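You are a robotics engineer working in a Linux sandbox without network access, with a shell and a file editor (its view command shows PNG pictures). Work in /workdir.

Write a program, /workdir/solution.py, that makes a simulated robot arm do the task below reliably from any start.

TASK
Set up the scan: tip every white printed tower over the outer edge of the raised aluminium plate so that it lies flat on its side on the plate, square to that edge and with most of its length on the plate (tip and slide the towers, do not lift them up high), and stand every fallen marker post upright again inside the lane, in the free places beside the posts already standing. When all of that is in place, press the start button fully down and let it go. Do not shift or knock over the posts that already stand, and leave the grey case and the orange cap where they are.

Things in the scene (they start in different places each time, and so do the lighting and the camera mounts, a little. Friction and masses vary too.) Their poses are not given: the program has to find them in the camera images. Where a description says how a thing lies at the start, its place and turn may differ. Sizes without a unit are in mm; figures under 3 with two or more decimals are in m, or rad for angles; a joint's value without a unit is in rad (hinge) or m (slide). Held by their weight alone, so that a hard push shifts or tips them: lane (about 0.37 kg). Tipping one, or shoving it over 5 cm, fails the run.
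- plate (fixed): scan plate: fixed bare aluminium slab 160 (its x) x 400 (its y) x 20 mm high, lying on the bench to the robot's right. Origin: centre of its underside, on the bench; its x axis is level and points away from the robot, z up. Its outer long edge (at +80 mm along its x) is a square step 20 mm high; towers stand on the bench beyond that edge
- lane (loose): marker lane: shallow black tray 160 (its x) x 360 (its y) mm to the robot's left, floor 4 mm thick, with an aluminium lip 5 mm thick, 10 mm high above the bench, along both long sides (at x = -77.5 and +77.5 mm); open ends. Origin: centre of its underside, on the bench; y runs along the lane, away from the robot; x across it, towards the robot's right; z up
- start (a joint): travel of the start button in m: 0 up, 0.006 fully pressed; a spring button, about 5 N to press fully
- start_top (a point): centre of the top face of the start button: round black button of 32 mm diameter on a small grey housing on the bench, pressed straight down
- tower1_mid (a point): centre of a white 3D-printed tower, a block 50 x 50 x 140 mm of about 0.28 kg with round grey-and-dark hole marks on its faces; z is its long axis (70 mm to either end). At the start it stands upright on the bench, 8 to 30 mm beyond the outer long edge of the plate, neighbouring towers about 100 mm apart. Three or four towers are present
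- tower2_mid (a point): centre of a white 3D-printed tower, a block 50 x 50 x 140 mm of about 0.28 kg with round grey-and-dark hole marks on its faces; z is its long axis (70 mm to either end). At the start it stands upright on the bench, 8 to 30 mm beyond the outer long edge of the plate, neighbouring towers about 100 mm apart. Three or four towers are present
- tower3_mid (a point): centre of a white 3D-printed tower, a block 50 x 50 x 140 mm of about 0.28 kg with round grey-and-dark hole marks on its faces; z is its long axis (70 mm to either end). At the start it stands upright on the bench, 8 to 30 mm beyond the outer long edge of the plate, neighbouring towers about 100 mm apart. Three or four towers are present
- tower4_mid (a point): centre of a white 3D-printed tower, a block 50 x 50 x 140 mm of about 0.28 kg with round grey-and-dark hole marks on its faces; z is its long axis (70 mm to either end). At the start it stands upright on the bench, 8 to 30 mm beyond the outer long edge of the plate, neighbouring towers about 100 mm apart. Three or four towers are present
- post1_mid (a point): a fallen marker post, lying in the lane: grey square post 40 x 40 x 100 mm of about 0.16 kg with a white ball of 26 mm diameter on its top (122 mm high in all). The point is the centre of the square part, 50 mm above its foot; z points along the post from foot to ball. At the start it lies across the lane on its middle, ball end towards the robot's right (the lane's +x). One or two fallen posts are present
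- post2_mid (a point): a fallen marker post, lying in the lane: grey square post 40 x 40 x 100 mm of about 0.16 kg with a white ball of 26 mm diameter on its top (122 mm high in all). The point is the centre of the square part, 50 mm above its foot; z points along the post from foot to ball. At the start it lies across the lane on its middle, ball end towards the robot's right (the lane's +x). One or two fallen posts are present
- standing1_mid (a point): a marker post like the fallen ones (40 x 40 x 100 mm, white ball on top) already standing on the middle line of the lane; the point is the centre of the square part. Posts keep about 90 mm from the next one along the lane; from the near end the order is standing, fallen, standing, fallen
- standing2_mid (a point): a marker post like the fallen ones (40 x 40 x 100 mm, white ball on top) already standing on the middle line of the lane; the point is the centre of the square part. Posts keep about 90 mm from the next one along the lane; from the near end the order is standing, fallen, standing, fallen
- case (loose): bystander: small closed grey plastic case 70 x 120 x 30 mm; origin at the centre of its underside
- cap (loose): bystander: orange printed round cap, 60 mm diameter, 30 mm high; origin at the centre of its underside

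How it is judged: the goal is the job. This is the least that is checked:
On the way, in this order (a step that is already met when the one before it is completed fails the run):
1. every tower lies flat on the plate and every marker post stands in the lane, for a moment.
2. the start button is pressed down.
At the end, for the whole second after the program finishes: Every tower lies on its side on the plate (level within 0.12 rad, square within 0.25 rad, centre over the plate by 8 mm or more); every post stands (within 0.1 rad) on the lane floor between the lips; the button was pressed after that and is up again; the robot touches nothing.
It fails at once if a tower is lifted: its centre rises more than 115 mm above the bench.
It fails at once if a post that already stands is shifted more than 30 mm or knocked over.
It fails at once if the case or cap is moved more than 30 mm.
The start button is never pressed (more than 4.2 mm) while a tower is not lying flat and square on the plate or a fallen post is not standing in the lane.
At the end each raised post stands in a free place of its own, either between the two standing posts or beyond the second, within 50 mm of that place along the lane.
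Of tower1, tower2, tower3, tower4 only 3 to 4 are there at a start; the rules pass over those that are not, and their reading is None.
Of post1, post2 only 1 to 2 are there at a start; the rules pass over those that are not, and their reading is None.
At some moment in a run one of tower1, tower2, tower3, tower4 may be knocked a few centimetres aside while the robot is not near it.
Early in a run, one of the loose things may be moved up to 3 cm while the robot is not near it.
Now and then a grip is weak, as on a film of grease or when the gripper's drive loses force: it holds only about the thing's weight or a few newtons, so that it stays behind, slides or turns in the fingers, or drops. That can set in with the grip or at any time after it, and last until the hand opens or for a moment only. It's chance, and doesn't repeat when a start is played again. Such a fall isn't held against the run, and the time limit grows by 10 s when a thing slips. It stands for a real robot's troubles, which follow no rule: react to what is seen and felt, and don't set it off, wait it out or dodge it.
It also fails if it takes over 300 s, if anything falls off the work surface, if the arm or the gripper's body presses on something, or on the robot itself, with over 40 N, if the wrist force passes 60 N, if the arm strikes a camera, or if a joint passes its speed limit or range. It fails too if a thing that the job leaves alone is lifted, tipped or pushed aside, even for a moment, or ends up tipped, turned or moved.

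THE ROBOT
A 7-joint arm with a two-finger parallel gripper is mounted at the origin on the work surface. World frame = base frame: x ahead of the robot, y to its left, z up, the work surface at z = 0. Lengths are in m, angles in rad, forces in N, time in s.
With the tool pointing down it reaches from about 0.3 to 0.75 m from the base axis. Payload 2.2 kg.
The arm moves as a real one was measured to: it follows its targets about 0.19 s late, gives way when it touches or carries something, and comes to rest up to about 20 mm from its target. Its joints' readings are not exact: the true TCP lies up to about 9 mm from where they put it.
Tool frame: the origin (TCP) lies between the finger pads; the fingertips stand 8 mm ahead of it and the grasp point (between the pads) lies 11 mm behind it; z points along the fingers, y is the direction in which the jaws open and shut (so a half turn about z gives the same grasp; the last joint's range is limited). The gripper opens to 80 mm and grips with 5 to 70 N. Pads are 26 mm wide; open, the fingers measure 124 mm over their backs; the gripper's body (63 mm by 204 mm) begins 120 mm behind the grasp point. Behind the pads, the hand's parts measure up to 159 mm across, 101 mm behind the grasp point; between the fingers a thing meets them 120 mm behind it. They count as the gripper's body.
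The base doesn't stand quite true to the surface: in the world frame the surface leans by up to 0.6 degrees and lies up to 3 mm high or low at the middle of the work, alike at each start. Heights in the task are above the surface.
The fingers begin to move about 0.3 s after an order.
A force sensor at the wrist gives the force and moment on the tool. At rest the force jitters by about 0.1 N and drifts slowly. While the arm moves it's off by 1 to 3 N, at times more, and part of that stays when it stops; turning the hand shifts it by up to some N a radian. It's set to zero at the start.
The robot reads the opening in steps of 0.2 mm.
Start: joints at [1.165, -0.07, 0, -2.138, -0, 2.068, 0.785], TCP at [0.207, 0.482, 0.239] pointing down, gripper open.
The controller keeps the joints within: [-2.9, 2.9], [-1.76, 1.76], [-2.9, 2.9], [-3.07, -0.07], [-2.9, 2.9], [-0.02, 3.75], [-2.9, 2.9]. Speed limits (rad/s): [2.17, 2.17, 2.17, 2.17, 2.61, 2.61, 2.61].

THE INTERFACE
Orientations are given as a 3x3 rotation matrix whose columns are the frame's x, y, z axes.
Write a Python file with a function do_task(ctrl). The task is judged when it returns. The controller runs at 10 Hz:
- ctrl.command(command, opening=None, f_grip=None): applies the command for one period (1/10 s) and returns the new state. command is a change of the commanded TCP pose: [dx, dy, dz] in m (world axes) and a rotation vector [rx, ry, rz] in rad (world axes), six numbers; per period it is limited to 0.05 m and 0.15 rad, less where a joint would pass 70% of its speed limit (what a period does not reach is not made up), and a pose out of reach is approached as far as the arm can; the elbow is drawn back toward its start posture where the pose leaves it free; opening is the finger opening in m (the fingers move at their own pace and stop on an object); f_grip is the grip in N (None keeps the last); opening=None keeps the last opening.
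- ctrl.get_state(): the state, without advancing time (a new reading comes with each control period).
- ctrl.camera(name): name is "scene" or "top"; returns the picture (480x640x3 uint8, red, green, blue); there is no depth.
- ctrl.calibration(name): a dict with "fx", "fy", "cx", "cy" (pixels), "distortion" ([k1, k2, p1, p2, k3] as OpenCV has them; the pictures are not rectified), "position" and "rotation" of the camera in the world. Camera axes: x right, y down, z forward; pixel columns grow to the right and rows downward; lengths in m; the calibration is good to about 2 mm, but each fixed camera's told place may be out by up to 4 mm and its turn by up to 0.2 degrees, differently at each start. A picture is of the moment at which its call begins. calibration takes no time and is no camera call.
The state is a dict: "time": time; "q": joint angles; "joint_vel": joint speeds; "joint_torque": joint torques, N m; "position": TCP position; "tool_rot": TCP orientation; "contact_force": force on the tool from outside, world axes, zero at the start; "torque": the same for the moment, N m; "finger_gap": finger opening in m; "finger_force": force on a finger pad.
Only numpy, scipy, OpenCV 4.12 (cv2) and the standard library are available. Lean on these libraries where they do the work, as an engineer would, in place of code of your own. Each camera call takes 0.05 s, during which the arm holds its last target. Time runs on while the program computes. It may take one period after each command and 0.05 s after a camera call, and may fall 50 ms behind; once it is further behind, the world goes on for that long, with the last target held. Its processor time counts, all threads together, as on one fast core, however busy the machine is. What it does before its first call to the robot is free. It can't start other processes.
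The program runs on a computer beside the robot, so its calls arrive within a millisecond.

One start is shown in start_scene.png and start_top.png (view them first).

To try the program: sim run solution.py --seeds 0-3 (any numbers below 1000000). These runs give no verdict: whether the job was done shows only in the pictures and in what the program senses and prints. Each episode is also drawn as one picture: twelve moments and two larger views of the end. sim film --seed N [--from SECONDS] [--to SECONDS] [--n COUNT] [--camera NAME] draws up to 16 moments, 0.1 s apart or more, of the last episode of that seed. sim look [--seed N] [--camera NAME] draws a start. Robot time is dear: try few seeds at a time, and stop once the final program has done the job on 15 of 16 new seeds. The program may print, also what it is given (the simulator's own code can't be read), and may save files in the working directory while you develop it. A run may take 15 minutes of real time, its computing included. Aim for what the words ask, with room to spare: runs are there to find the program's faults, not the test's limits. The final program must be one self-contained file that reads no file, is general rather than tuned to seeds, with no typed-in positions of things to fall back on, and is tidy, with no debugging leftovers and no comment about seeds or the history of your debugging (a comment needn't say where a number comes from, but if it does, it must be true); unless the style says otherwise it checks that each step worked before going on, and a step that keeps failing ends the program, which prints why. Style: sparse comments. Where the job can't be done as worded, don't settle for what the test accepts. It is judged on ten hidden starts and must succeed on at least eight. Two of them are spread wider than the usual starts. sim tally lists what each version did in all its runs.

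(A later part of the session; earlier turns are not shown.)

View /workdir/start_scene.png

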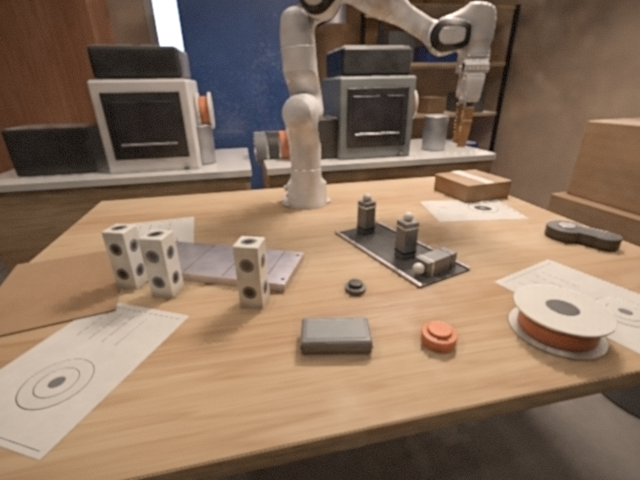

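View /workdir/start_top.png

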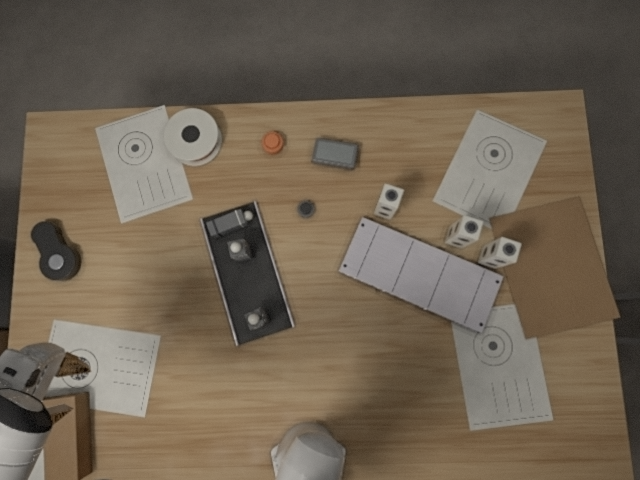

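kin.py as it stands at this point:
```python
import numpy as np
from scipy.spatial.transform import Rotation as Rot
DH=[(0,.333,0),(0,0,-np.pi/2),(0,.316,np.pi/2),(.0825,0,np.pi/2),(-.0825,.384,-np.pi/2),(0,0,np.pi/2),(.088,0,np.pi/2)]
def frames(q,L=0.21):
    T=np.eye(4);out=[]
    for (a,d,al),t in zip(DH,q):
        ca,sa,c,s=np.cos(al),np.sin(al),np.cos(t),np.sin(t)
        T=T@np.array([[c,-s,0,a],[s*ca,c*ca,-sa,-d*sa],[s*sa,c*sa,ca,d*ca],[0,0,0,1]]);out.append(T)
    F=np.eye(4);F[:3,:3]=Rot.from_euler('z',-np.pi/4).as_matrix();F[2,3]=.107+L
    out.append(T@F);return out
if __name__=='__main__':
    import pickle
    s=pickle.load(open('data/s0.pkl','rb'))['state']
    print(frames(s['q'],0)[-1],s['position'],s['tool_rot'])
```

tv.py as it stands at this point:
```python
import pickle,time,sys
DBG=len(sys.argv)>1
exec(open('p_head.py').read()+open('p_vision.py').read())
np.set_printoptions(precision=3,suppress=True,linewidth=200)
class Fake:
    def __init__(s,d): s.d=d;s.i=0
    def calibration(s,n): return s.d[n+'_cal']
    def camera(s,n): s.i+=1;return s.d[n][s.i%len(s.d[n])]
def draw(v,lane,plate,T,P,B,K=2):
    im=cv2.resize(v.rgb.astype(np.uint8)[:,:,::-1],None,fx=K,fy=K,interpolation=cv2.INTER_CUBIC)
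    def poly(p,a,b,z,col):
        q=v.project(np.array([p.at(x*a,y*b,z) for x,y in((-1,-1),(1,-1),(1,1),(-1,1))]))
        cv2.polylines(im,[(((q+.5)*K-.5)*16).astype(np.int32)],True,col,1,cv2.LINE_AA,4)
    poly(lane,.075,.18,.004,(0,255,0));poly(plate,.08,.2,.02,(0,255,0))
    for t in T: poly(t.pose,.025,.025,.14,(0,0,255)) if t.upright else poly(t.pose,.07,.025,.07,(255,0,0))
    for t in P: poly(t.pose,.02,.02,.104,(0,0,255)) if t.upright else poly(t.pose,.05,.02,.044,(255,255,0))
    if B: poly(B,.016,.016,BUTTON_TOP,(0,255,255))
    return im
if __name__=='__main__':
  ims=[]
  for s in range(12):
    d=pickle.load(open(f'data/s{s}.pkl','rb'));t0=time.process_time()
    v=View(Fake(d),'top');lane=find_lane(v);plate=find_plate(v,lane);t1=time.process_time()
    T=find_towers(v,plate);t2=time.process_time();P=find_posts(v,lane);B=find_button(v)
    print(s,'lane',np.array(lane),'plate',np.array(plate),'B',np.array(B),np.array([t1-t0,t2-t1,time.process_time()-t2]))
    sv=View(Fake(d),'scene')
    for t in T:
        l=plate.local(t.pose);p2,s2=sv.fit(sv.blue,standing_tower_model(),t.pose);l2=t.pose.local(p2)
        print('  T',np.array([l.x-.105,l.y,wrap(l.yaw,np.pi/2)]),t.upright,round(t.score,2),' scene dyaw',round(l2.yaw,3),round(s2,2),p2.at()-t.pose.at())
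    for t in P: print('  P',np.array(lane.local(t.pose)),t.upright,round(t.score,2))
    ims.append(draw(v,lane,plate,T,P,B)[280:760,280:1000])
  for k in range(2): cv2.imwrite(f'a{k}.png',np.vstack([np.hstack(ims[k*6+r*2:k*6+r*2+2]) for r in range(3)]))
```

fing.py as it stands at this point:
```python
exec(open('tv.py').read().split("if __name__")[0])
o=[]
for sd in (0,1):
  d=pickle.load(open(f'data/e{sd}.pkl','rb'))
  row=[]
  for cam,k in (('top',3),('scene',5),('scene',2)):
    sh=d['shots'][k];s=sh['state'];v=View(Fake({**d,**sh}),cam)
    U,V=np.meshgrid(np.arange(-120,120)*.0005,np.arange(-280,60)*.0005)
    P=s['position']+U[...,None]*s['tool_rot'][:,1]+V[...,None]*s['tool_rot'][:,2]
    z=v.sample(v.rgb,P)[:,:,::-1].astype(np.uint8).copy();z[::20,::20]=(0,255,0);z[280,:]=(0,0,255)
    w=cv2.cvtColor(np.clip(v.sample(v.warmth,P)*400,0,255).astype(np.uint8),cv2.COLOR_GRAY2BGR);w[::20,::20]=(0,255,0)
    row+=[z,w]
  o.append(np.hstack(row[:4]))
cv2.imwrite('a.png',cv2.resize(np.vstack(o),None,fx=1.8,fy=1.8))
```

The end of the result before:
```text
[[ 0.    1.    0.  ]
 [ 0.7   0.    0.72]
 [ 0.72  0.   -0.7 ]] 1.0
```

```bash
cd /workdir; time sim run dev.py --seeds 1
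```

```text
seed 1: ran (116.97 s, 3.38 s of it while the program computed)
  peaks (forces smoothed over 0.04 s; joint_speed as a share of its limit): {'wrist_N': 8.35, 'joint_speed': 0.72}
  printed:
      T U(121 -146 0.00 s0.82) U(117 -50 -0.09 s0.82) U(132 153 -0.07 s0.80)  P U(-8 -124 0.00 s0.88) L(-8 -45 -0.10 s0.94) U(1 53 0.00 s0.89) L(0 139 -0.05 s0.91)
      0.7 s: measure hand
         []
       hand [-1 18] 0.9276794
    hand error plate [ 0.001  -0.018   0.0029]
      T U(121 -146 0.00 s0.82) U(117 -50 -0.10 s0.82) U(132 153 -0.09 s0.80)  P U(-8 -124 0.00 s0.88) L(-8 -46 -0.10 s0.94) U(1 54 0.00 s0.88) L(0 139 -0.05 s0.92)
     13.5 s: tip tower
         [array([0.127, 0.076])]
       moved [0 0] 0.9111966
      T U(121 -146 0.00 s0.81) U(117 -50 -0.10 s0.81) L(9 142 -0.02 s0.85)  P U(-7 -124 0.00 s0.88) L(-8 -45 -0.10 s0.94) U(1 54 0.00 s0.90) L(0 139 -0.04 s0.91)
     29.3 s: tip tower
         [array([0.023, 0.073])]
       moved [0 0] 0.961386
      T U(121 -146 0.00 s0.82) L(-34 -14 -0.03 s0.92) L(9 142 -0.02 s0.84)  P U(-7 -123 0.00 s0.90) L(-8 -45 -0.09 s0.93) U(2 54 0.00 s0.89) L(-0 139 -0.03 s0.92)
     45.3 s: tip tower
         [array([0.115, 0.076])]
       moved [0 0] 0.94086874
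      T L(13 -155 -0.02 s0.87) L(-34 -14 -0.03 s0.92) L(9 142 -0.02 s0.84)  P U(-8 -124 0.00 s0.90) L(-8 -46 -0.10 s0.94) U(1 54 0.00 s0.89) L(-0 139 -0.04 s0.92)
     61.9 s: measure hand
         []
       hand [-8  0] 0.8403154
    hand error lane [0.008  0.     0.0029]
      T L(13 -155 -0.02 s0.85) L(-35 -14 -0.02 s0.92) L(9 142 -0.02 s0.86)  P U(-7 -124 0.00 s0.89) L(-8 -45 -0.09 s0.94) U(1 54 0.00 s0.90) L(-0 139 -0.04 s0.92)
     66.5 s: raise post
         [array([0.003, 0.048])]
       moved [0 0] 0.8180529
      setback: the lane's floor is not felt
      T L(14 -155 -0.02 s0.87) L(-34 -14 -0.03 s0.92) L(9 142 -0.02 s0.85)  P U(-10 -128 0.00 s0.87) L(-8 -42 -0.11 s0.93) U(1 54 0.00 s0.89) L(0 139 -0.05 s0.92)
     81.8 s: raise post
         [array([0.01, 0.05])]
       moved [0 0] 0.8683878
      setback: the lane's floor is not felt
      T L(14 -155 -0.02 s0.87) L(-34 -14 -0.03 s0.92) L(9 142 -0.02 s0.85)  P U(-10 -128 0.00 s0.88) L(-8 -37 -0.13 s0.92) U(1 54 0.00 s0.89) L(0 139 -0.05 s0.92)
     94.2 s: raise post
         [array([0.013, 0.053])]
       moved [0 0] 0.86410487
      setback: the lane's floor is not felt
      T L(14 -155 -0.02 s0.87) L(-34 -14 -0.03 s0.92) L(9 142 -0.02 s0.85)  P U(-11 -128 0.00 s0.87) L(-7 -34 -0.15 s0.94) U(2 54 0.00 s0.89) L(0 139 -0.05 s0.92)
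    106.5 s: raise post
         [array([0.015, 0.055])]
       moved [0 0] 0.8638576
      setback: the lane's floor is not felt
    gave up: the lane's floor is not felt
    saved 306891
seed 1 drawn, picture: /workdir/pics/film_17_1.png
1 run

real	1m21.223s
user	0m0.021s
sys	0m0.015s
```

View /workdir/pics/film_17_1.png

```bash
cd /workdir; cat > lg.py <<'E'
import pickle,sys
DBG=False
exec(open('p_head.py').read()+open('p_vision.py').read()+open('p_motion.py').read())
np.set_printoptions(precision=1,suppress=True,linewidth=200)
d=pickle.load(open(f'runs/{sys.argv[1]}.pkl','rb'));a,b=float(sys.argv[2]),float(sys.argv[3]);k=int(sys.argv[4]) if len(sys.argv)>4 else 1
for s,aim,e in [l for l in d['log'] if a<=l[0]['time']<=b][::k]:
    g=s['position']-.011*s['tool_rot'][:,2]-e
    print('%.1f'%s['time'],aim[:3]*1000,'%.2f %.2f'%tuple(aim[3:]),'err',(g-aim[:3])*1000,np.round(rotvec(s['tool_rot']@tool_rotation(aim).T)*1000),'F',s['contact_force'],'gap %.1f ff %.1f'%(s['finger_gap']*1000,s['finger_force']))
E
python3 lg.py 306891 16 28 2; echo; python3 lg.py 306891 68 79 2; sim film --seed 1 --from 19 --to 26.5 --n 12 --camera scene
```

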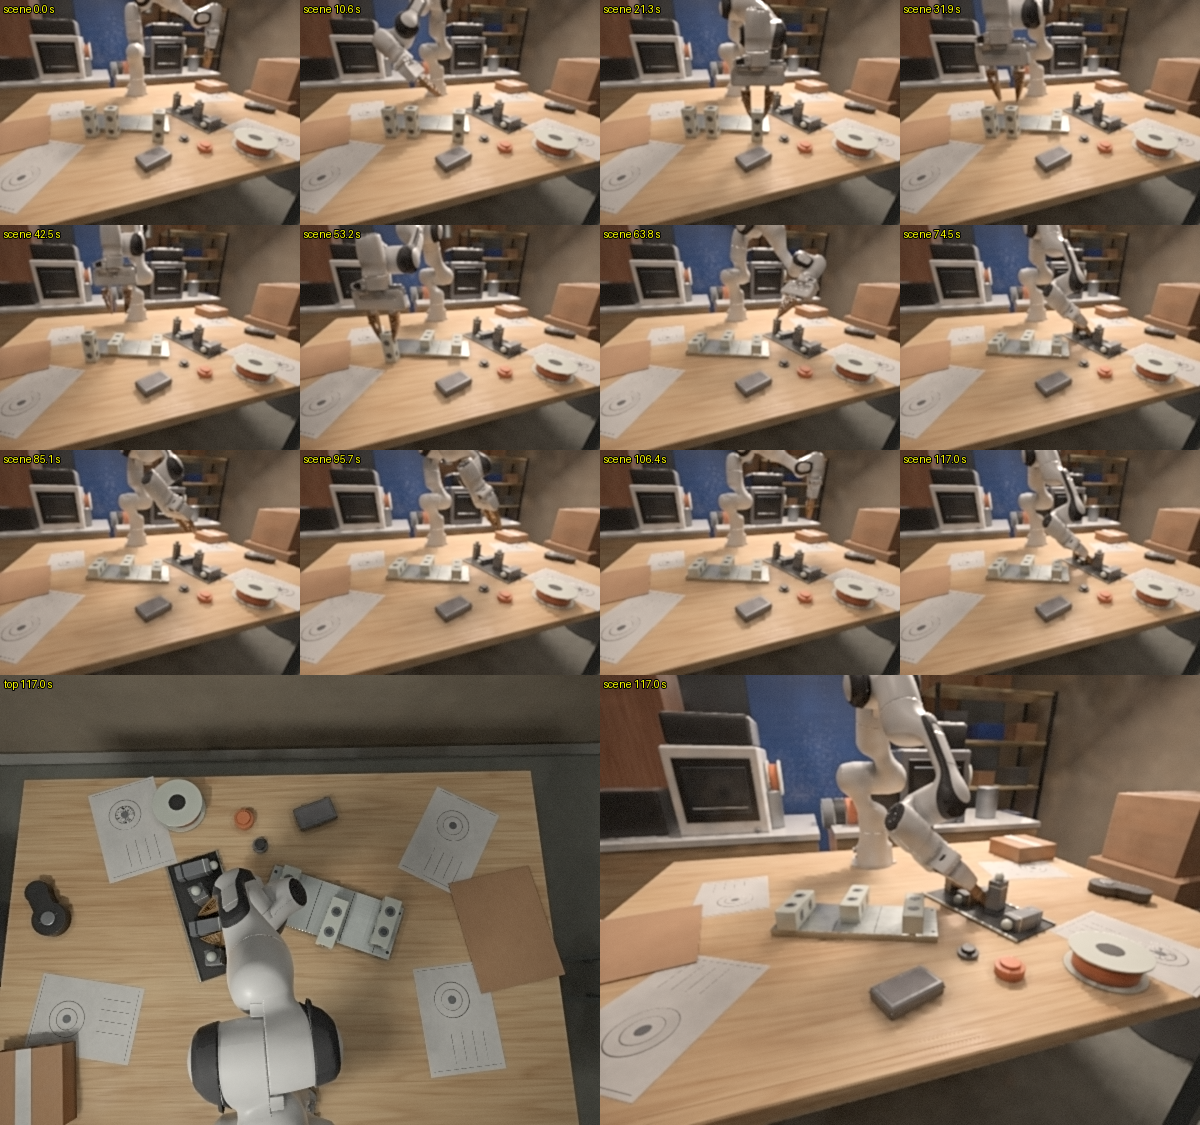

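```text
16.0 [686.3 -46.5 195. ] -2.01 0.00 err [ 3.8  4.4 -0.2] [-0.  4. -3.] F [-3.8  0.5 -0.4] gap 76.0 ff 0.0
16.2 [686.3 -46.5 195. ] -2.01 0.00 err [4.8 7.1 0.2] [ 4.  2. -3.] F [-3.9  1.1  0. ] gap 76.0 ff 0.0
16.4 [686.3 -46.5 195. ] -2.01 0.00 err [ 4.5  4.5 -0.2] [ 9.  2. -7.] F [-3.9  0.7 -0. ] gap 76.0 ff 0.0
16.6 [686.3 -46.5 195. ] -2.01 0.00 err [ 4.2  1.9 -0.6] [ 13.   2. -12.] F [-3.7  0.6  0.1] gap 76.0 ff 0.0
16.8 [686.3 -46.5 195. ] -2.01 0.00 err [ 3.9  0.7 -0.9] [ 12.   3. -10.] F [-3.7  0.7 -0.2] gap 76.0 ff 0.0
17.0 [686.3 -46.5 195. ] -2.01 0.00 err [ 3.7  0.1 -1.2] [ 6.  4. -3.] F [-3.9  0.6 -0. ] gap 76.0 ff 0.0
17.2 [686.3 -46.5 195. ] -2.01 0.00 err [ 3.4 -0.2 -1.3] [1. 6. 2.] F [-3.7  0.7 -0.3] gap 76.0 ff 0.0
17.4 [686.3 -46.5 195. ] -2.01 0.00 err [ 1.5 -0.3 -0.6] [0. 7. 5.] F [-3.7  0.6  0. ] gap 76.0 ff 0.0
17.7 [686.3 -46.5 194.3] -2.01 0.00 err [-1.4 -0.2  1.3] [1. 9. 6.] F [-3.6  1.  -0. ] gap 76.0 ff 0.0
17.9 [686.3 -46.5 189.1] -2.01 0.00 err [-2.7  0.   4.2] [2. 9. 5.] F [-3.3  1.1  0.6] gap 76.0 ff 0.0
18.1 [686.3 -46.5 180.2] -2.01 0.00 err [-3.   0.3  6.2] [1. 5. 2.] F [-3.2  0.3  0.2] gap 76.0 ff 0.0
18.3 [686.3 -46.5 168.8] -2.01 0.00 err [-4.2  0.7  8.7] [1. 1. 0.] F [-3.6  0.8 -0.1] gap 76.0 ff 0.0
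18.5 [686.3 -46.5 156.4] -2.01 0.00 err [-5.   0.9 10.6] [ 1. -2. -0.] F [-4.5  1.   0.8] gap 76.0 ff 0.0
18.7 [686.3 -46.5 144.3] -2.01 0.00 err [-3.8  0.6  8.8] [ 0. -1. -0.] F [-3.6  0.2  0.5] gap 76.0 ff 0.0
18.9 [686.3 -46.5 133.9] -2.01 0.00 err [-1.8  0.2  4.9] [-1.  0. -0.] F [-4.2  0.4  0.7] gap 76.0 ff 0.0
19.1 [686.3 -46.5 126.7] -2.01 0.00 err [-0.5 -0.1  1.7] [-1.  1. -0.] F [-3.9  0.5 -0.3] gap 76.0 ff 0.0
19.3 [686.3 -46.5 124. ] -2.01 0.00 err [ 0.2 -0.2 -0.2] [-1.  1. -0.] F [-3.6  0.7 -0.4] gap 76.0 ff 0.0
19.5 [686.3 -46.5 124. ] -2.01 0.00 err [ 0.5 -0.1 -0.4] [-0.  0. -0.] F [-3.7  0.6  0.2] gap 76.0 ff 0.0
19.7 [686.3 -46.5 124. ] -2.01 0.00 err [ 0.6 -0.1 -0.4] [ 0. -0. -0.] F [-3.8  0.5  0.2] gap 76.0 ff 0.0
19.9 [686.3 -46.5 124. ] -2.01 0.00 err [ 0.6 -0.1 -0.5] [ 0. -0. -0.] F [-3.8  0.7 -0. ] gap 69.9 ff 0.0
20.1 [686.3 -46.5 124. ] -2.01 0.00 err [ 1.9  1.3 -0.2] [ 1. -4.  0.] F [-3.3  1.6  0.8] gap 50.4 ff 0.5
20.3 [686.3 -46.5 124. ] -2.01 0.00 err [ 1.9  1.3 -0.2] [ 1. -4.  0.] F [-3.6  1.3  0.9] gap 49.7 ff 5.0
20.5 [686.4 -46.4 124. ] -1.99 0.00 err [ 1.8  1.2 -0.2] [  0.  -4. -21.] F [-3.4  1.3  1.7] gap 49.7 ff 5.0
20.7 [686.6 -45.9 124. ] -1.92 0.00 err [ 1.6  1.4 -0.4] [ -4.  -3. -60.] F [-4.2  1.1  3.3] gap 49.7 ff 5.0
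20.9 [684.8 -45.3 124.5] -1.92 -0.00 err [ 3.3  0.4 -0.8] [ -3.  -4. -38.] F [-4.9  0.7  2.6] gap 49.7 ff 5.0
21.1 [679.9 -43.5 125.6] -1.92 -0.00 err [ 7.6 -1.8 -1.9] [ -2.  -3. -18.] F [-3.1  0.6  1.4] gap 49.7 ff 5.0
21.3 [672.1 -40.6 127. ] -1.92 -0.00 err [11.  -4.  -3.2] [-1. -1. -2.] F [-1.9  0.6  0.4] gap 49.7 ff 5.0
21.5 [661.8 -36.8 127.9] -1.92 -0.00 err [10.8 -4.9 -4.2] [0. 4. 5.] F [-2.4 -0.4 -1.9] gap 49.7 ff 5.0
21.7 [649.5 -32.3 127.8] -1.92 -0.00 err [ 9.5 -4.6 -3.4] [ 3.  4. 10.] F [-1.7  0.  -0.2] gap 49.7 ff 5.0
21.9 [635.6 -27.2 126.1] -1.92 -0.00 err [ 9.5 -4.8  0.5] [ 5. -1. 14.] F [-2.7 -0.9 -0.2] gap 49.7 ff 5.0
22.1 [621.  -21.9 122.3] -1.92 -0.00 err [ 7.6 -4.3  3.7] [ 8. -1. 20.] F [-1.8  0.3  0.2] gap 49.7 ff 5.0
22.3 [606.2 -16.4 116.3] -1.92 -0.00 err [ 5.2 -3.3  5.1] [ 7.  2. 23.] F [-2.3  0.2  0.3] gap 49.7 ff 5.0
22.5 [592.  -11.2 108.1] -1.92 -0.00 err [ 3.7 -2.1  4.2] [ 3.  4. 15.] F [-2.7 -0.6 -0.1] gap 49.7 ff 5.0
22.7 [579.4  -6.6  98.5] -1.92 -0.00 err [ 3.5 -1.6  2.4] [-0.  3.  6.] F [-1.9 -0.7 -0.2] gap 49.7 ff 5.0
22.9 [570.4  -3.3  90.7] -1.92 -0.00 err [ 3.1 -1.1  2. ] [-1.  1.  1.] F [-1.3  0.5 -1.3] gap 49.7 ff 5.0
23.1 [562.8  -0.5  82.4] -1.92 -0.00 err [ 3.3 -1.3  3.7] [-1. -1. -2.] F [-2.2  1.  -1.6] gap 49.7 ff 5.0
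23.3 [556.8   1.7  74. ] -1.92 -0.00 err [ 2.3 -1.5  5. ] [-1. -1. -2.] F [-2.3  0.3 -0.1] gap 49.7 ff 5.0
23.5 [552.3   3.3  66.3] -1.92 -0.00 err [ 0.6 -1.2  5.3] [-1.  0. -2.] F [-2.4 -0.5 -1.2] gap 49.7 ff 5.0
23.7 [549.2   4.4  59.7] -1.92 -0.00 err [-1.4 -0.9  5.8] [-1.  1. -1.] F [-2.6  0.5 -0.7] gap 49.7 ff 5.0
23.9 [547.3   5.1  54.9] -1.92 -0.00 err [-3.  -0.6  6.4] [-1. -0. -1.] F [-2.7  0.3 -0.6] gap 49.7 ff 5.0
24.1 [546.4   5.5  52.3] -1.92 -0.00 err [-3.8 -0.4  6.5] [-1. -1. -0.] F [-3.1  0.4 -0.5] gap 49.7 ff 5.0
24.3 [545.4   5.9  52. ] -1.92 0.00 err [-3.6 -0.2  4.1] [-1.  1. -0.] F [-3.3  0.4 -0. ] gap 49.7 ff 5.0
24.5 [539.4   8.1  52. ] -1.92 0.00 err [ 1.4 -1.5  0.9] [-1.  1. -1.] F [-2.4  0.2 -0.7] gap 49.7 ff 5.0
24.7 [530.7  11.3  52. ] -1.92 0.00 err [ 6.6 -2.4 -2.9] [-1.  1. -1.] F [-2.9  0.4 -0.8] gap 49.7 ff 5.0
24.9 [522.9  14.1  52. ] -1.92 0.00 err [11.4 -2.6 -3.6] [-1. -2. -0.] F [-2.3 -0.2  1.7] gap 49.7 ff 5.0
25.1 [519.5  15.4  52. ] -1.92 0.00 err [ 7.9 -0.7 -3.6] [-1.  0.  1.] F [-2.3  0.4  1.1] gap 49.7 ff 5.0
25.3 [519.5  15.4  52. ] -1.92 0.00 err [ 1.   0.9 -3.6] [-1.  4.  2.] F [-3.   0.5 -0.2] gap 49.7 ff 5.0
25.5 [519.5  15.4  52. ] -1.92 0.00 err [-2.2  1.  -3.6] [-1.  6.  2.] F [-3.1  0.4 -0.9] gap 49.7 ff 5.0
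25.7 [519.5  15.4  52. ] -1.92 0.00 err [-2.9  1.  -3.4] [-1.  6.  2.] F [-3.4  0.6 -0. ] gap 64.1 ff 0.0
25.9 [519.5  15.4  52. ] -1.92 0.00 err [-3.   1.1 -3.1] [-1.  6.  2.] F [-3.4  0.6  0.1] gap 66.0 ff 0.0
26.1 [519.5  15.4  57.9] -1.92 0.00 err [-2.4  1.1 -7.8] [-1.  3.  2.] F [-3.   0.5 -0.8] gap 66.0 ff 0.0
26.3 [519.5  15.4  95.7] -1.92 0.00 err [  1.6   1.1 -27.2] [ -1. -13.   2.] F [-3.5  0.5 -2. ] gap 66.0 ff 0.0
26.5 [519.5  15.4 146.3] -1.92 0.00 err [  2.1   1.1 -30. ] [ -1. -13.   2.] F [-3.8  0.9 -1.6] gap 66.0 ff 0.0
26.7 [519.5  15.4 184.1] -1.92 0.00 err [  1.2   1.  -12.6] [ -1. -16.   2.] F [-4.8 -0.2  1.5] gap 66.0 ff 0.0
26.9 [519.4  20.1 191. ] -1.91 0.00 err [-1.9 -3.2  6.6] [ -1. -17. -10.] F [-4.3 -0.   1.5] gap 66.0 ff 0.0
27.1 [517.2  54.8 198. ] -1.82 0.00 err [ -3.4 -19.9  -0. ] [ -1.  -5. -64.] F [-4.3 -1.  -0. ] gap 66.0 ff 0.0
27.3 [507.6 115.7 210. ] -1.66 0.00 err [  1.7 -28.4  -7.7] [  -5.    2. -107.] F [-3.7 -0.8 -0. ] gap 66.0 ff 0.0
27.5 [484.4 192.5 224. ] -1.46 0.00 err [ 13.  -32.  -11.6] [  -9.    3. -122.] F [-2.5 -1.2  0.3] gap 66.0 ff 0.0
27.7 [444.3 274.  236.2] -1.22 0.00 err [ 23.8 -33.1 -10.7] [ -10.    0. -125.] F [-0.9 -1.4  0.3] gap 66.0 ff 0.0
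27.9 [389.3 348.9 243.9] -0.99 0.00 err [ 28.9 -30.3  -5.1] [  -5.   -2. -121.] F [-1.5 -0.3 -0.2] gap 66.0 ff 0.0

68.0 [441.4 233.  205.5] 0.16 0.71 err [-31.9  38.5  13.9] [-127.   -5. -102.] F [1.6 1.5 0.8] gap 48.0 ff 0.0
68.2 [452.7 204.8 196.3] 0.21 0.78 err [-35.4  24.3  12.4] [-55.  -6. -67.] F [ 1.4 -1.5 -1.2] gap 48.0 ff 0.0
68.4 [454.1 200.9 195. ] 0.22 0.79 err [-19.6   7.7   9. ] [ -0. -15. -26.] F [ 1.7 -0.1 -1.8] gap 48.0 ff 0.0
68.6 [454.1 200.9 195. ] 0.22 0.79 err [-3.1  3.9  3.4] [ -0. -16.   4.] F [ 1.6  0.5 -0.8] gap 48.0 ff 0.0
68.8 [454.1 200.9 195. ] 0.22 0.79 err [ 5.6  2.8 -4.4] [-13.  -6.  20.] F [ 1.4  0.1 -1. ] gap 48.0 ff 0.0
69.0 [454.1 200.9 195. ] 0.22 0.79 err [ 7.4  1.1 -8.1] [-15.   2.  19.] F [ 1.6  0.4 -1. ] gap 48.0 ff 0.0
69.2 [454.1 200.9 195. ] 0.22 0.79 err [ 8.1 -1.1 -8.7] [-11.   5.  13.] F [ 1.2  0.4 -1.2] gap 48.0 ff 0.0
69.4 [454.1 200.9 195. ] 0.22 0.79 err [ 8.7 -1.1 -6.4] [-4.  3. 11.] F [ 0.9 -0.3 -1.7] gap 48.0 ff 0.0
69.6 [454.1 200.9 195. ] 0.22 0.79 err [ 6.6  0.8 -1. ] [ 8. -1. 12.] F [ 1.5  0.2 -1.5] gap 48.0 ff 0.0
69.8 [454.1 200.9 195. ] 0.22 0.79 err [1.6 2.1 3.4] [21. -2. 11.] F [ 1.1  0.7 -2. ] gap 48.0 ff 0.0
70.0 [454.1 200.9 195. ] 0.22 0.79 err [-2.6  2.8  5.5] [29. -0. 11.] F [ 1.3  0.2 -1.3] gap 48.0 ff 0.0
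70.3 [454.1 200.9 193.1] 0.22 0.79 err [-3.3  2.6  5.7] [26. -3.  7.] F [ 1.3  0.4 -1.2] gap 48.0 ff 0.0
70.5 [454.1 200.9 180.1] 0.22 0.79 err [-3.7  1.6 12.5] [15. -5. -1.] F [ 1.8  0.7 -0.9] gap 48.0 ff 0.0
70.7 [454.1 200.9 158.7] 0.22 0.79 err [-5.6 -1.  18.4] [ -7.   4. -11.] F [ 1.5  0.4 -1. ] gap 48.0 ff 0.0
70.9 [454.1 200.9 133.7] 0.22 0.79 err [-5.8 -2.3 17.8] [-22.  14. -13.] F [ 1.4  0.5 -1.6] gap 48.0 ff 0.0
71.1 [454.1 200.9 109.8] 0.22 0.79 err [-6.2 -1.9 11.2] [-19.  15.  -9.] F [ 0.9 -1.2 -1.8] gap 48.0 ff 0.0
71.3 [454.1 200.9  92. ] 0.22 0.79 err [-6.8 -2.   3.9] [-11.  12.  -2.] F [ 0.4 -0.4 -1.9] gap 48.0 ff 0.0
71.5 [454.1 200.9  85. ] 0.22 0.79 err [-3.5 -1.5 -1.4] [-4.  8.  3.] F [ 1.4  0.7 -1.6] gap 48.0 ff 0.0
71.7 [454.1 200.9  85. ] 0.22 0.79 err [ 0.9 -0.3 -1.7] [1. 2. 3.] F [ 1.5 -0.1 -0.9] gap 48.0 ff 0.0
71.9 [454.1 200.9  85. ] 0.22 0.79 err [ 3.8  0.9 -0.3] [ 5. -3.  2.] F [ 1.4  0.4 -0.9] gap 48.0 ff 0.0
72.1 [454.1 200.9  85. ] 0.22 0.79 err [ 4.6  1.7 -0.2] [ 8. -5. -0.] F [ 1.2  0.2 -1.2] gap 48.0 ff 0.0
72.3 [454.1 200.9  85. ] 0.22 0.79 err [ 5.3  2.3 -0. ] [11. -7. -2.] F [ 1.1  0.4 -1.3] gap 48.0 ff 0.0
72.5 [454.1 200.9  85. ] 0.22 0.79 err [5.9 2.8 0.2] [13. -8. -4.] F [ 1.1  0.3 -1. ] gap 48.0 ff 0.0
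72.7 [454.1 200.9  85. ] 0.22 0.79 err [ 5.7  2.6 -0.1] [13. -8. -3.] F [ 1.5  0.1 -1.5] gap 48.0 ff 0.0
72.9 [454.1 200.9  85. ] 0.22 0.79 err [ 3.5  1.3 -1.8] [ 9. -7.  3.] F [ 1.1  0.2 -1. ] gap 48.0 ff 0.0
73.1 [454.1 200.9  85. ] 0.22 0.79 err [ 1.6  0.3 -3.3] [ 6. -6.  8.] F [ 1.2 -0.  -1. ] gap 48.0 ff 0.0
73.3 [454.1 200.9  85. ] 0.22 0.79 err [ 0.4 -0.1 -3. ] [ 5. -7. 11.] F [ 1.5  0.  -1.4] gap 48.0 ff 0.0
73.5 [454.1 200.9  81.5] 0.22 0.79 err [-0.  -0.2  1.2] [ 3. -7.  7.] F [ 1.3  0.4 -1.2] gap 48.0 ff 0.0
73.7 [454.1 200.9  72.8] 0.22 0.79 err [-1.5 -0.8  7.1] [-2. -6.  4.] F [ 1.4  0.3 -1.4] gap 48.0 ff 0.0
73.9 [454.1 200.9  61.5] 0.22 0.79 err [-4.1 -1.9 13. ] [-10.  -3.  -1.] F [ 1.1  0.1 -0.3] gap 48.0 ff 0.0
74.1 [454.1 200.9  50.2] 0.22 0.79 err [-6.8 -3.1 11.9] [-20.  10.  -6.] F [ 1.   0.  -1.4] gap 48.0 ff 0.0
74.3 [454.1 200.9  41.5] 0.22 0.79 err [-8.1 -3.4  7.5] [-25.  22. -10.] F [ 1.9 -0.2  0.1] gap 48.0 ff 0.7
74.5 [454.1 200.9  38. ] 0.22 0.79 err [-5.7 -2.6  1.7] [-17.  19.  -7.] F [ 0.6  0.2 -1.6] gap 48.0 ff 0.0
74.7 [454.1 200.9  38. ] 0.22 0.79 err [-3.  -0.9 -3.4] [-6. 12. -0.] F [ 1.4  0.  -1.3] gap 48.0 ff 0.0
74.9 [454.1 200.9  38. ] 0.22 0.79 err [-0.3  0.2 -3.5] [1. 5. 3.] F [ 0.9  0.2 -1.5] gap 48.0 ff 0.2
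75.1 [454.1 200.9  38. ] 0.22 0.79 err [ 0.9  0.6 -2.8] [3. 1. 3.] F [ 0.6 -0.1 -1.4] gap 48.0 ff 0.2
75.3 [454.1 200.9  38. ] 0.22 0.79 err [ 1.7  1.  -2.3] [ 5. -1.  1.] F [ 1.   0.2 -1.7] gap 48.0 ff 0.2
75.5 [454.1 200.9  38. ] 0.22 0.79 err [ 2.4  1.2 -1.9] [ 6. -3. -0.] F [ 0.9 -0.  -1.5] gap 48.0 ff 0.2
75.7 [454.1 200.9  38. ] 0.22 0.79 err [ 2.9  1.5 -1.6] [ 8. -4. -2.] F [ 0.9  0.2 -1.5] gap 48.0 ff 0.2
75.9 [454.1 200.9  38. ] 0.22 0.79 err [ 3.3  1.7 -1.2] [ 9. -5. -3.] F [ 0.8  0.3 -1.7] gap 48.0 ff 0.2
76.1 [454.1 200.9  38. ] 0.22 0.79 err [ 3.7  1.9 -0.9] [10. -6. -3.] F [ 0.7 -0.1 -1.7] gap 48.0 ff 0.2
76.3 [454.1 200.9  38. ] 0.22 0.79 err [ 3.9  2.1 -0.7] [11. -6. -4.] F [ 0.7  0.  -1.7] gap 48.0 ff 0.2
76.5 [454.1 200.9  35. ] 0.22 0.79 err [4.  2.1 2.3] [10. -7. -3.] F [ 0.7  0.1 -1.3] gap 48.0 ff 0.2
76.7 [454.1 200.9  32. ] 0.22 0.79 err [3.9 1.7 4.7] [ 8. -9. -2.] F [ 1.2 -0.1 -1.3] gap 48.0 ff 0.0
76.9 [454.1 200.9  29. ] 0.22 0.79 err [2.6 0.6 6. ] [ 4. -8. -3.] F [ 1.7  0.1 -1.1] gap 48.0 ff 0.0
77.1 [454.1 200.9  26. ] 0.22 0.79 err [ 0.8 -0.1  7. ] [ 0. -7. -3.] F [ 1.1  0.3 -0.8] gap 48.0 ff 0.0
77.3 [454.1 200.9  23. ] 0.22 0.79 err [-0.5 -0.4  6.4] [-3. -3. -4.] F [ 1.   0.4 -0.8] gap 48.0 ff 0.0
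77.5 [454.1 200.9  20. ] 0.22 0.79 err [-2.3 -0.6  4.4] [-5.  3. -6.] F [ 0.8  0.3 -1. ] gap 48.0 ff 0.0
77.7 [454.1 200.9  17. ] 0.22 0.79 err [-3.6 -0.8  3.2] [-7.  8. -8.] F [1.9 0.3 0.1] gap 48.0 ff 0.6
77.9 [454.1 200.9  14. ] 0.22 0.79 err [-3.5 -0.7  5. ] [-7.  7. -8.] F [1.7 0.3 0.7] gap 48.0 ff 0.9
78.1 [454.1 200.9  12.5] 0.22 0.79 err [-3.  -0.6  5.5] [-3.  6. -7.] F [ 1.  -0.3  2.1] gap 48.0 ff 1.7
78.3 [454.1 200.9  12.5] 0.22 0.79 err [-3.  -0.5  5.6] [-1.  6. -7.] F [ 1.  -0.4  1.9] gap 54.1 ff 1.8
78.5 [454.1 200.9  12.5] 0.22 0.79 err [-3.4 -0.3  5.5] [-0.  6. -5.] F [ 0.6 -0.6  2.2] gap 59.9 ff 1.8
78.7 [454.1 200.9  12.5] 0.22 0.79 err [-3.5 -0.3  5.7] [ 1.  6. -5.] F [ 0.8 -0.5  1.6] gap 59.9 ff 1.6
78.9 [454.1 200.9  31. ] 0.22 0.79 err [ -2.3  -0.3 -11.8] [-0.  2.  1.] F [ 0.3 -0.1 -0.2] gap 59.9 ff 0.7
picture: /workdir/pics/part_0_1.png
```

View /workdir/pics/part_0_1.png

```bash
cd /workdir; cat > hv.py <<'E'
import sys
names=sys.argv[1:];sys.argv=sys.argv[:1]
exec(open('tv.py').read().split("if __name__")[0])
o=[]
for nm in names:
  d=pickle.load(open(f'runs/{nm}.pkl','rb'));last=-9
  for n,s,im in d['pics']:
    if n=='top' and s['finger_gap']<.005 and s['position'][1]<.42 and s['time']>last+1:
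        last=s['time'];v=View(Fake({**d,'top':[im]}),'top',1)
        depth, width = np.array(FINGER_PROFILE).T
        outline = [(x * (0.008 + 0.04 * d), y * w, FINGERTIP - d) for d, w in zip(depth, width) for x in (-1, 1) for y in (-1, 1)]
        q=v.project(s["position"] + np.array(outline) @ s["tool_rot"].T);c=q.mean(0);K=5;W=90
        M=np.array([[K,0,-K*c[0]+K*W/2],[0,K,-K*c[1]+K*W/2]])
        z=cv2.warpAffine(im[:,:,::-1],M,(K*W,K*W),flags=cv2.INTER_CUBIC)
        cv2.polylines(z,[cv2.convexHull(np.int32(q@M[:,:2].T+M[:,2]))],True,(0,255,0),1)
        e=find_hand_error(v,s);q=v.project(s["position"]-np.r_[e,0] + np.array(outline) @ s["tool_rot"].T)
        cv2.polylines(z,[cv2.convexHull(np.int32(q@M[:,:2].T+M[:,2]))],True,(255,0,0),1)
        o.append(z)
while len(o)%4 and len(o)>4:o.append(o[0]*0)
cv2.imwrite('a.png',np.vstack([np.hstack(o[i:i+4]) for i in range(0,len(o),4)]))
E
python3 hv.py 306891
```

View /workdir/a.png

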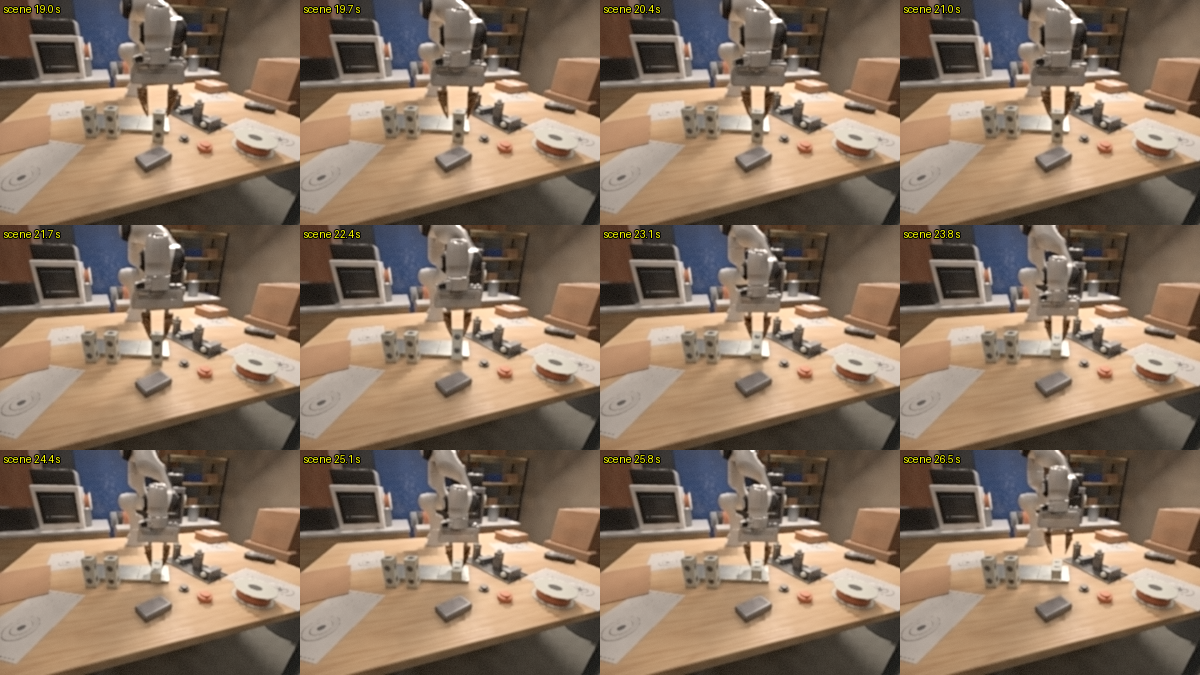

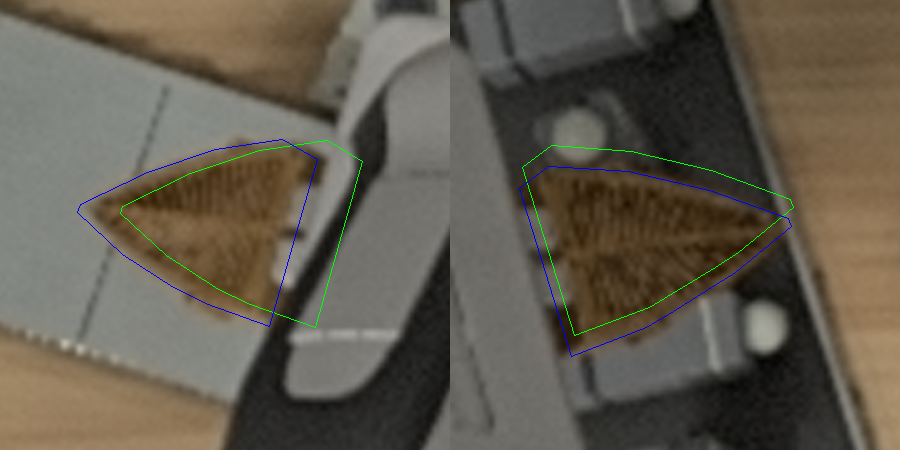

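```bash
cd /workdir; cat > ident.py <<'E'
import pickle,numpy as np,cv2
from kin import frames
from scipy.spatial.transform import Rotation as Rot
np.set_printoptions(precision=4,suppress=True,linewidth=200)
def fk(q):
    F=frames(q,0.1973);p=F[-1][:3,3]
    J=np.array([np.r_[np.cross(f[:3,2],p-f[:3,3]),f[:3,2]] for f in F[:7]]).T
    return p,F[-1][:3,:3],J
def plot(series,name,W=1800,H=170):
    rows=[]
    for ss,lim in series:
        im=np.full((H,W,3),255,np.uint8);cv2.line(im,(0,H//2),(W,H//2),(200,200,200));cv2.line(im,(0,0),(W,0),(0,0,0))
        for s,c in zip(ss,[(255,0,0),(0,0,255),(0,150,0)]):
            cv2.polylines(im,[np.int32(np.c_[np.linspace(0,W,len(s)),H/2-np.clip(np.array(s)/lim,-1,1)*H/2])],False,c,1,cv2.LINE_AA)
        cv2.putText(im,str(lim),(5,15),0,.5,(0,0,0));rows.append(im)
    cv2.imwrite(name,np.vstack(rows))
if __name__=='__main__':
  for sd in (1,0):
    L=pickle.load(open(f'data/e{sd}.pkl','rb'))['log']
    Q=np.array([l[2]['q'] for l in L]);V=np.array([l[2]['joint_vel'] for l in L]);C=[]
    for i,(p,R,s) in enumerate(L):
        q=Q[min(i+2,len(L)-1)].copy()
        for _ in range(4):
            pp,RR,J=fk(q);e=np.r_[p-pp,Rot.from_matrix(R@RR.T).as_rotvec()];q+=np.linalg.pinv(J)@e
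        C.append(q)
    C=np.array(C);E=C-Q;out=[]
    for j in range(7):
        m=abs(V[:,j])>.02;A=np.c_[np.ones(len(V)),np.sign(V[:,j]),V[:,j],np.gradient(V[:,j])*10]
        c=np.linalg.lstsq(A[m],E[m,j],rcond=None)[0];print(j+1,c,np.std(A[m]@c-E[m,j]),m.sum())
        out.append(([E[:,j]-c[2]*V[:,j]-c[3]*A[:,3],V[:,j]*.1],.03))
  plot(out,'a.png')
E
python3 ident.py
```

View /workdir/a.png

```text
1 [0.0047 0.0063 0.1882 0.0085] 0.004088695465617906 158
2 [-0.0139  0.015   0.2643  0.0239] 0.006045236748698073 64
3 [-0.0014  0.002   0.1712  0.0183] 0.0036809829946795524 158
4 [-0.0053  0.0177  0.278   0.0266] 0.009821299935953248 73
5 [-0.0045  0.0146  0.1837  0.0092] 0.00415386818176899 100
6 [-0.0133  0.0092  0.2508  0.0094] 0.008635400392394316 72
7 [0.0022 0.0197 0.1906 0.0156] 0.00562282695079568 114
1 [0.0047 0.0061 0.1887 0.0084] 0.004131056523263876 159
2 [-0.0139  0.0151  0.2635  0.0238] 0.00605142065703034 64
3 [-0.0014  0.0023  0.1689  0.0181] 0.003757624591899985 160
4 [-0.0053  0.0177  0.2786  0.0264] 0.009766849190892754 73
5 [-0.0046  0.0148  0.1833  0.0091] 0.004052414122806116 99
6 [-0.0133  0.0094  0.2501  0.0092] 0.008622971540827742 71
7 [0.0022 0.0197 0.1905 0.0156] 0.005616933299730354 114
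```

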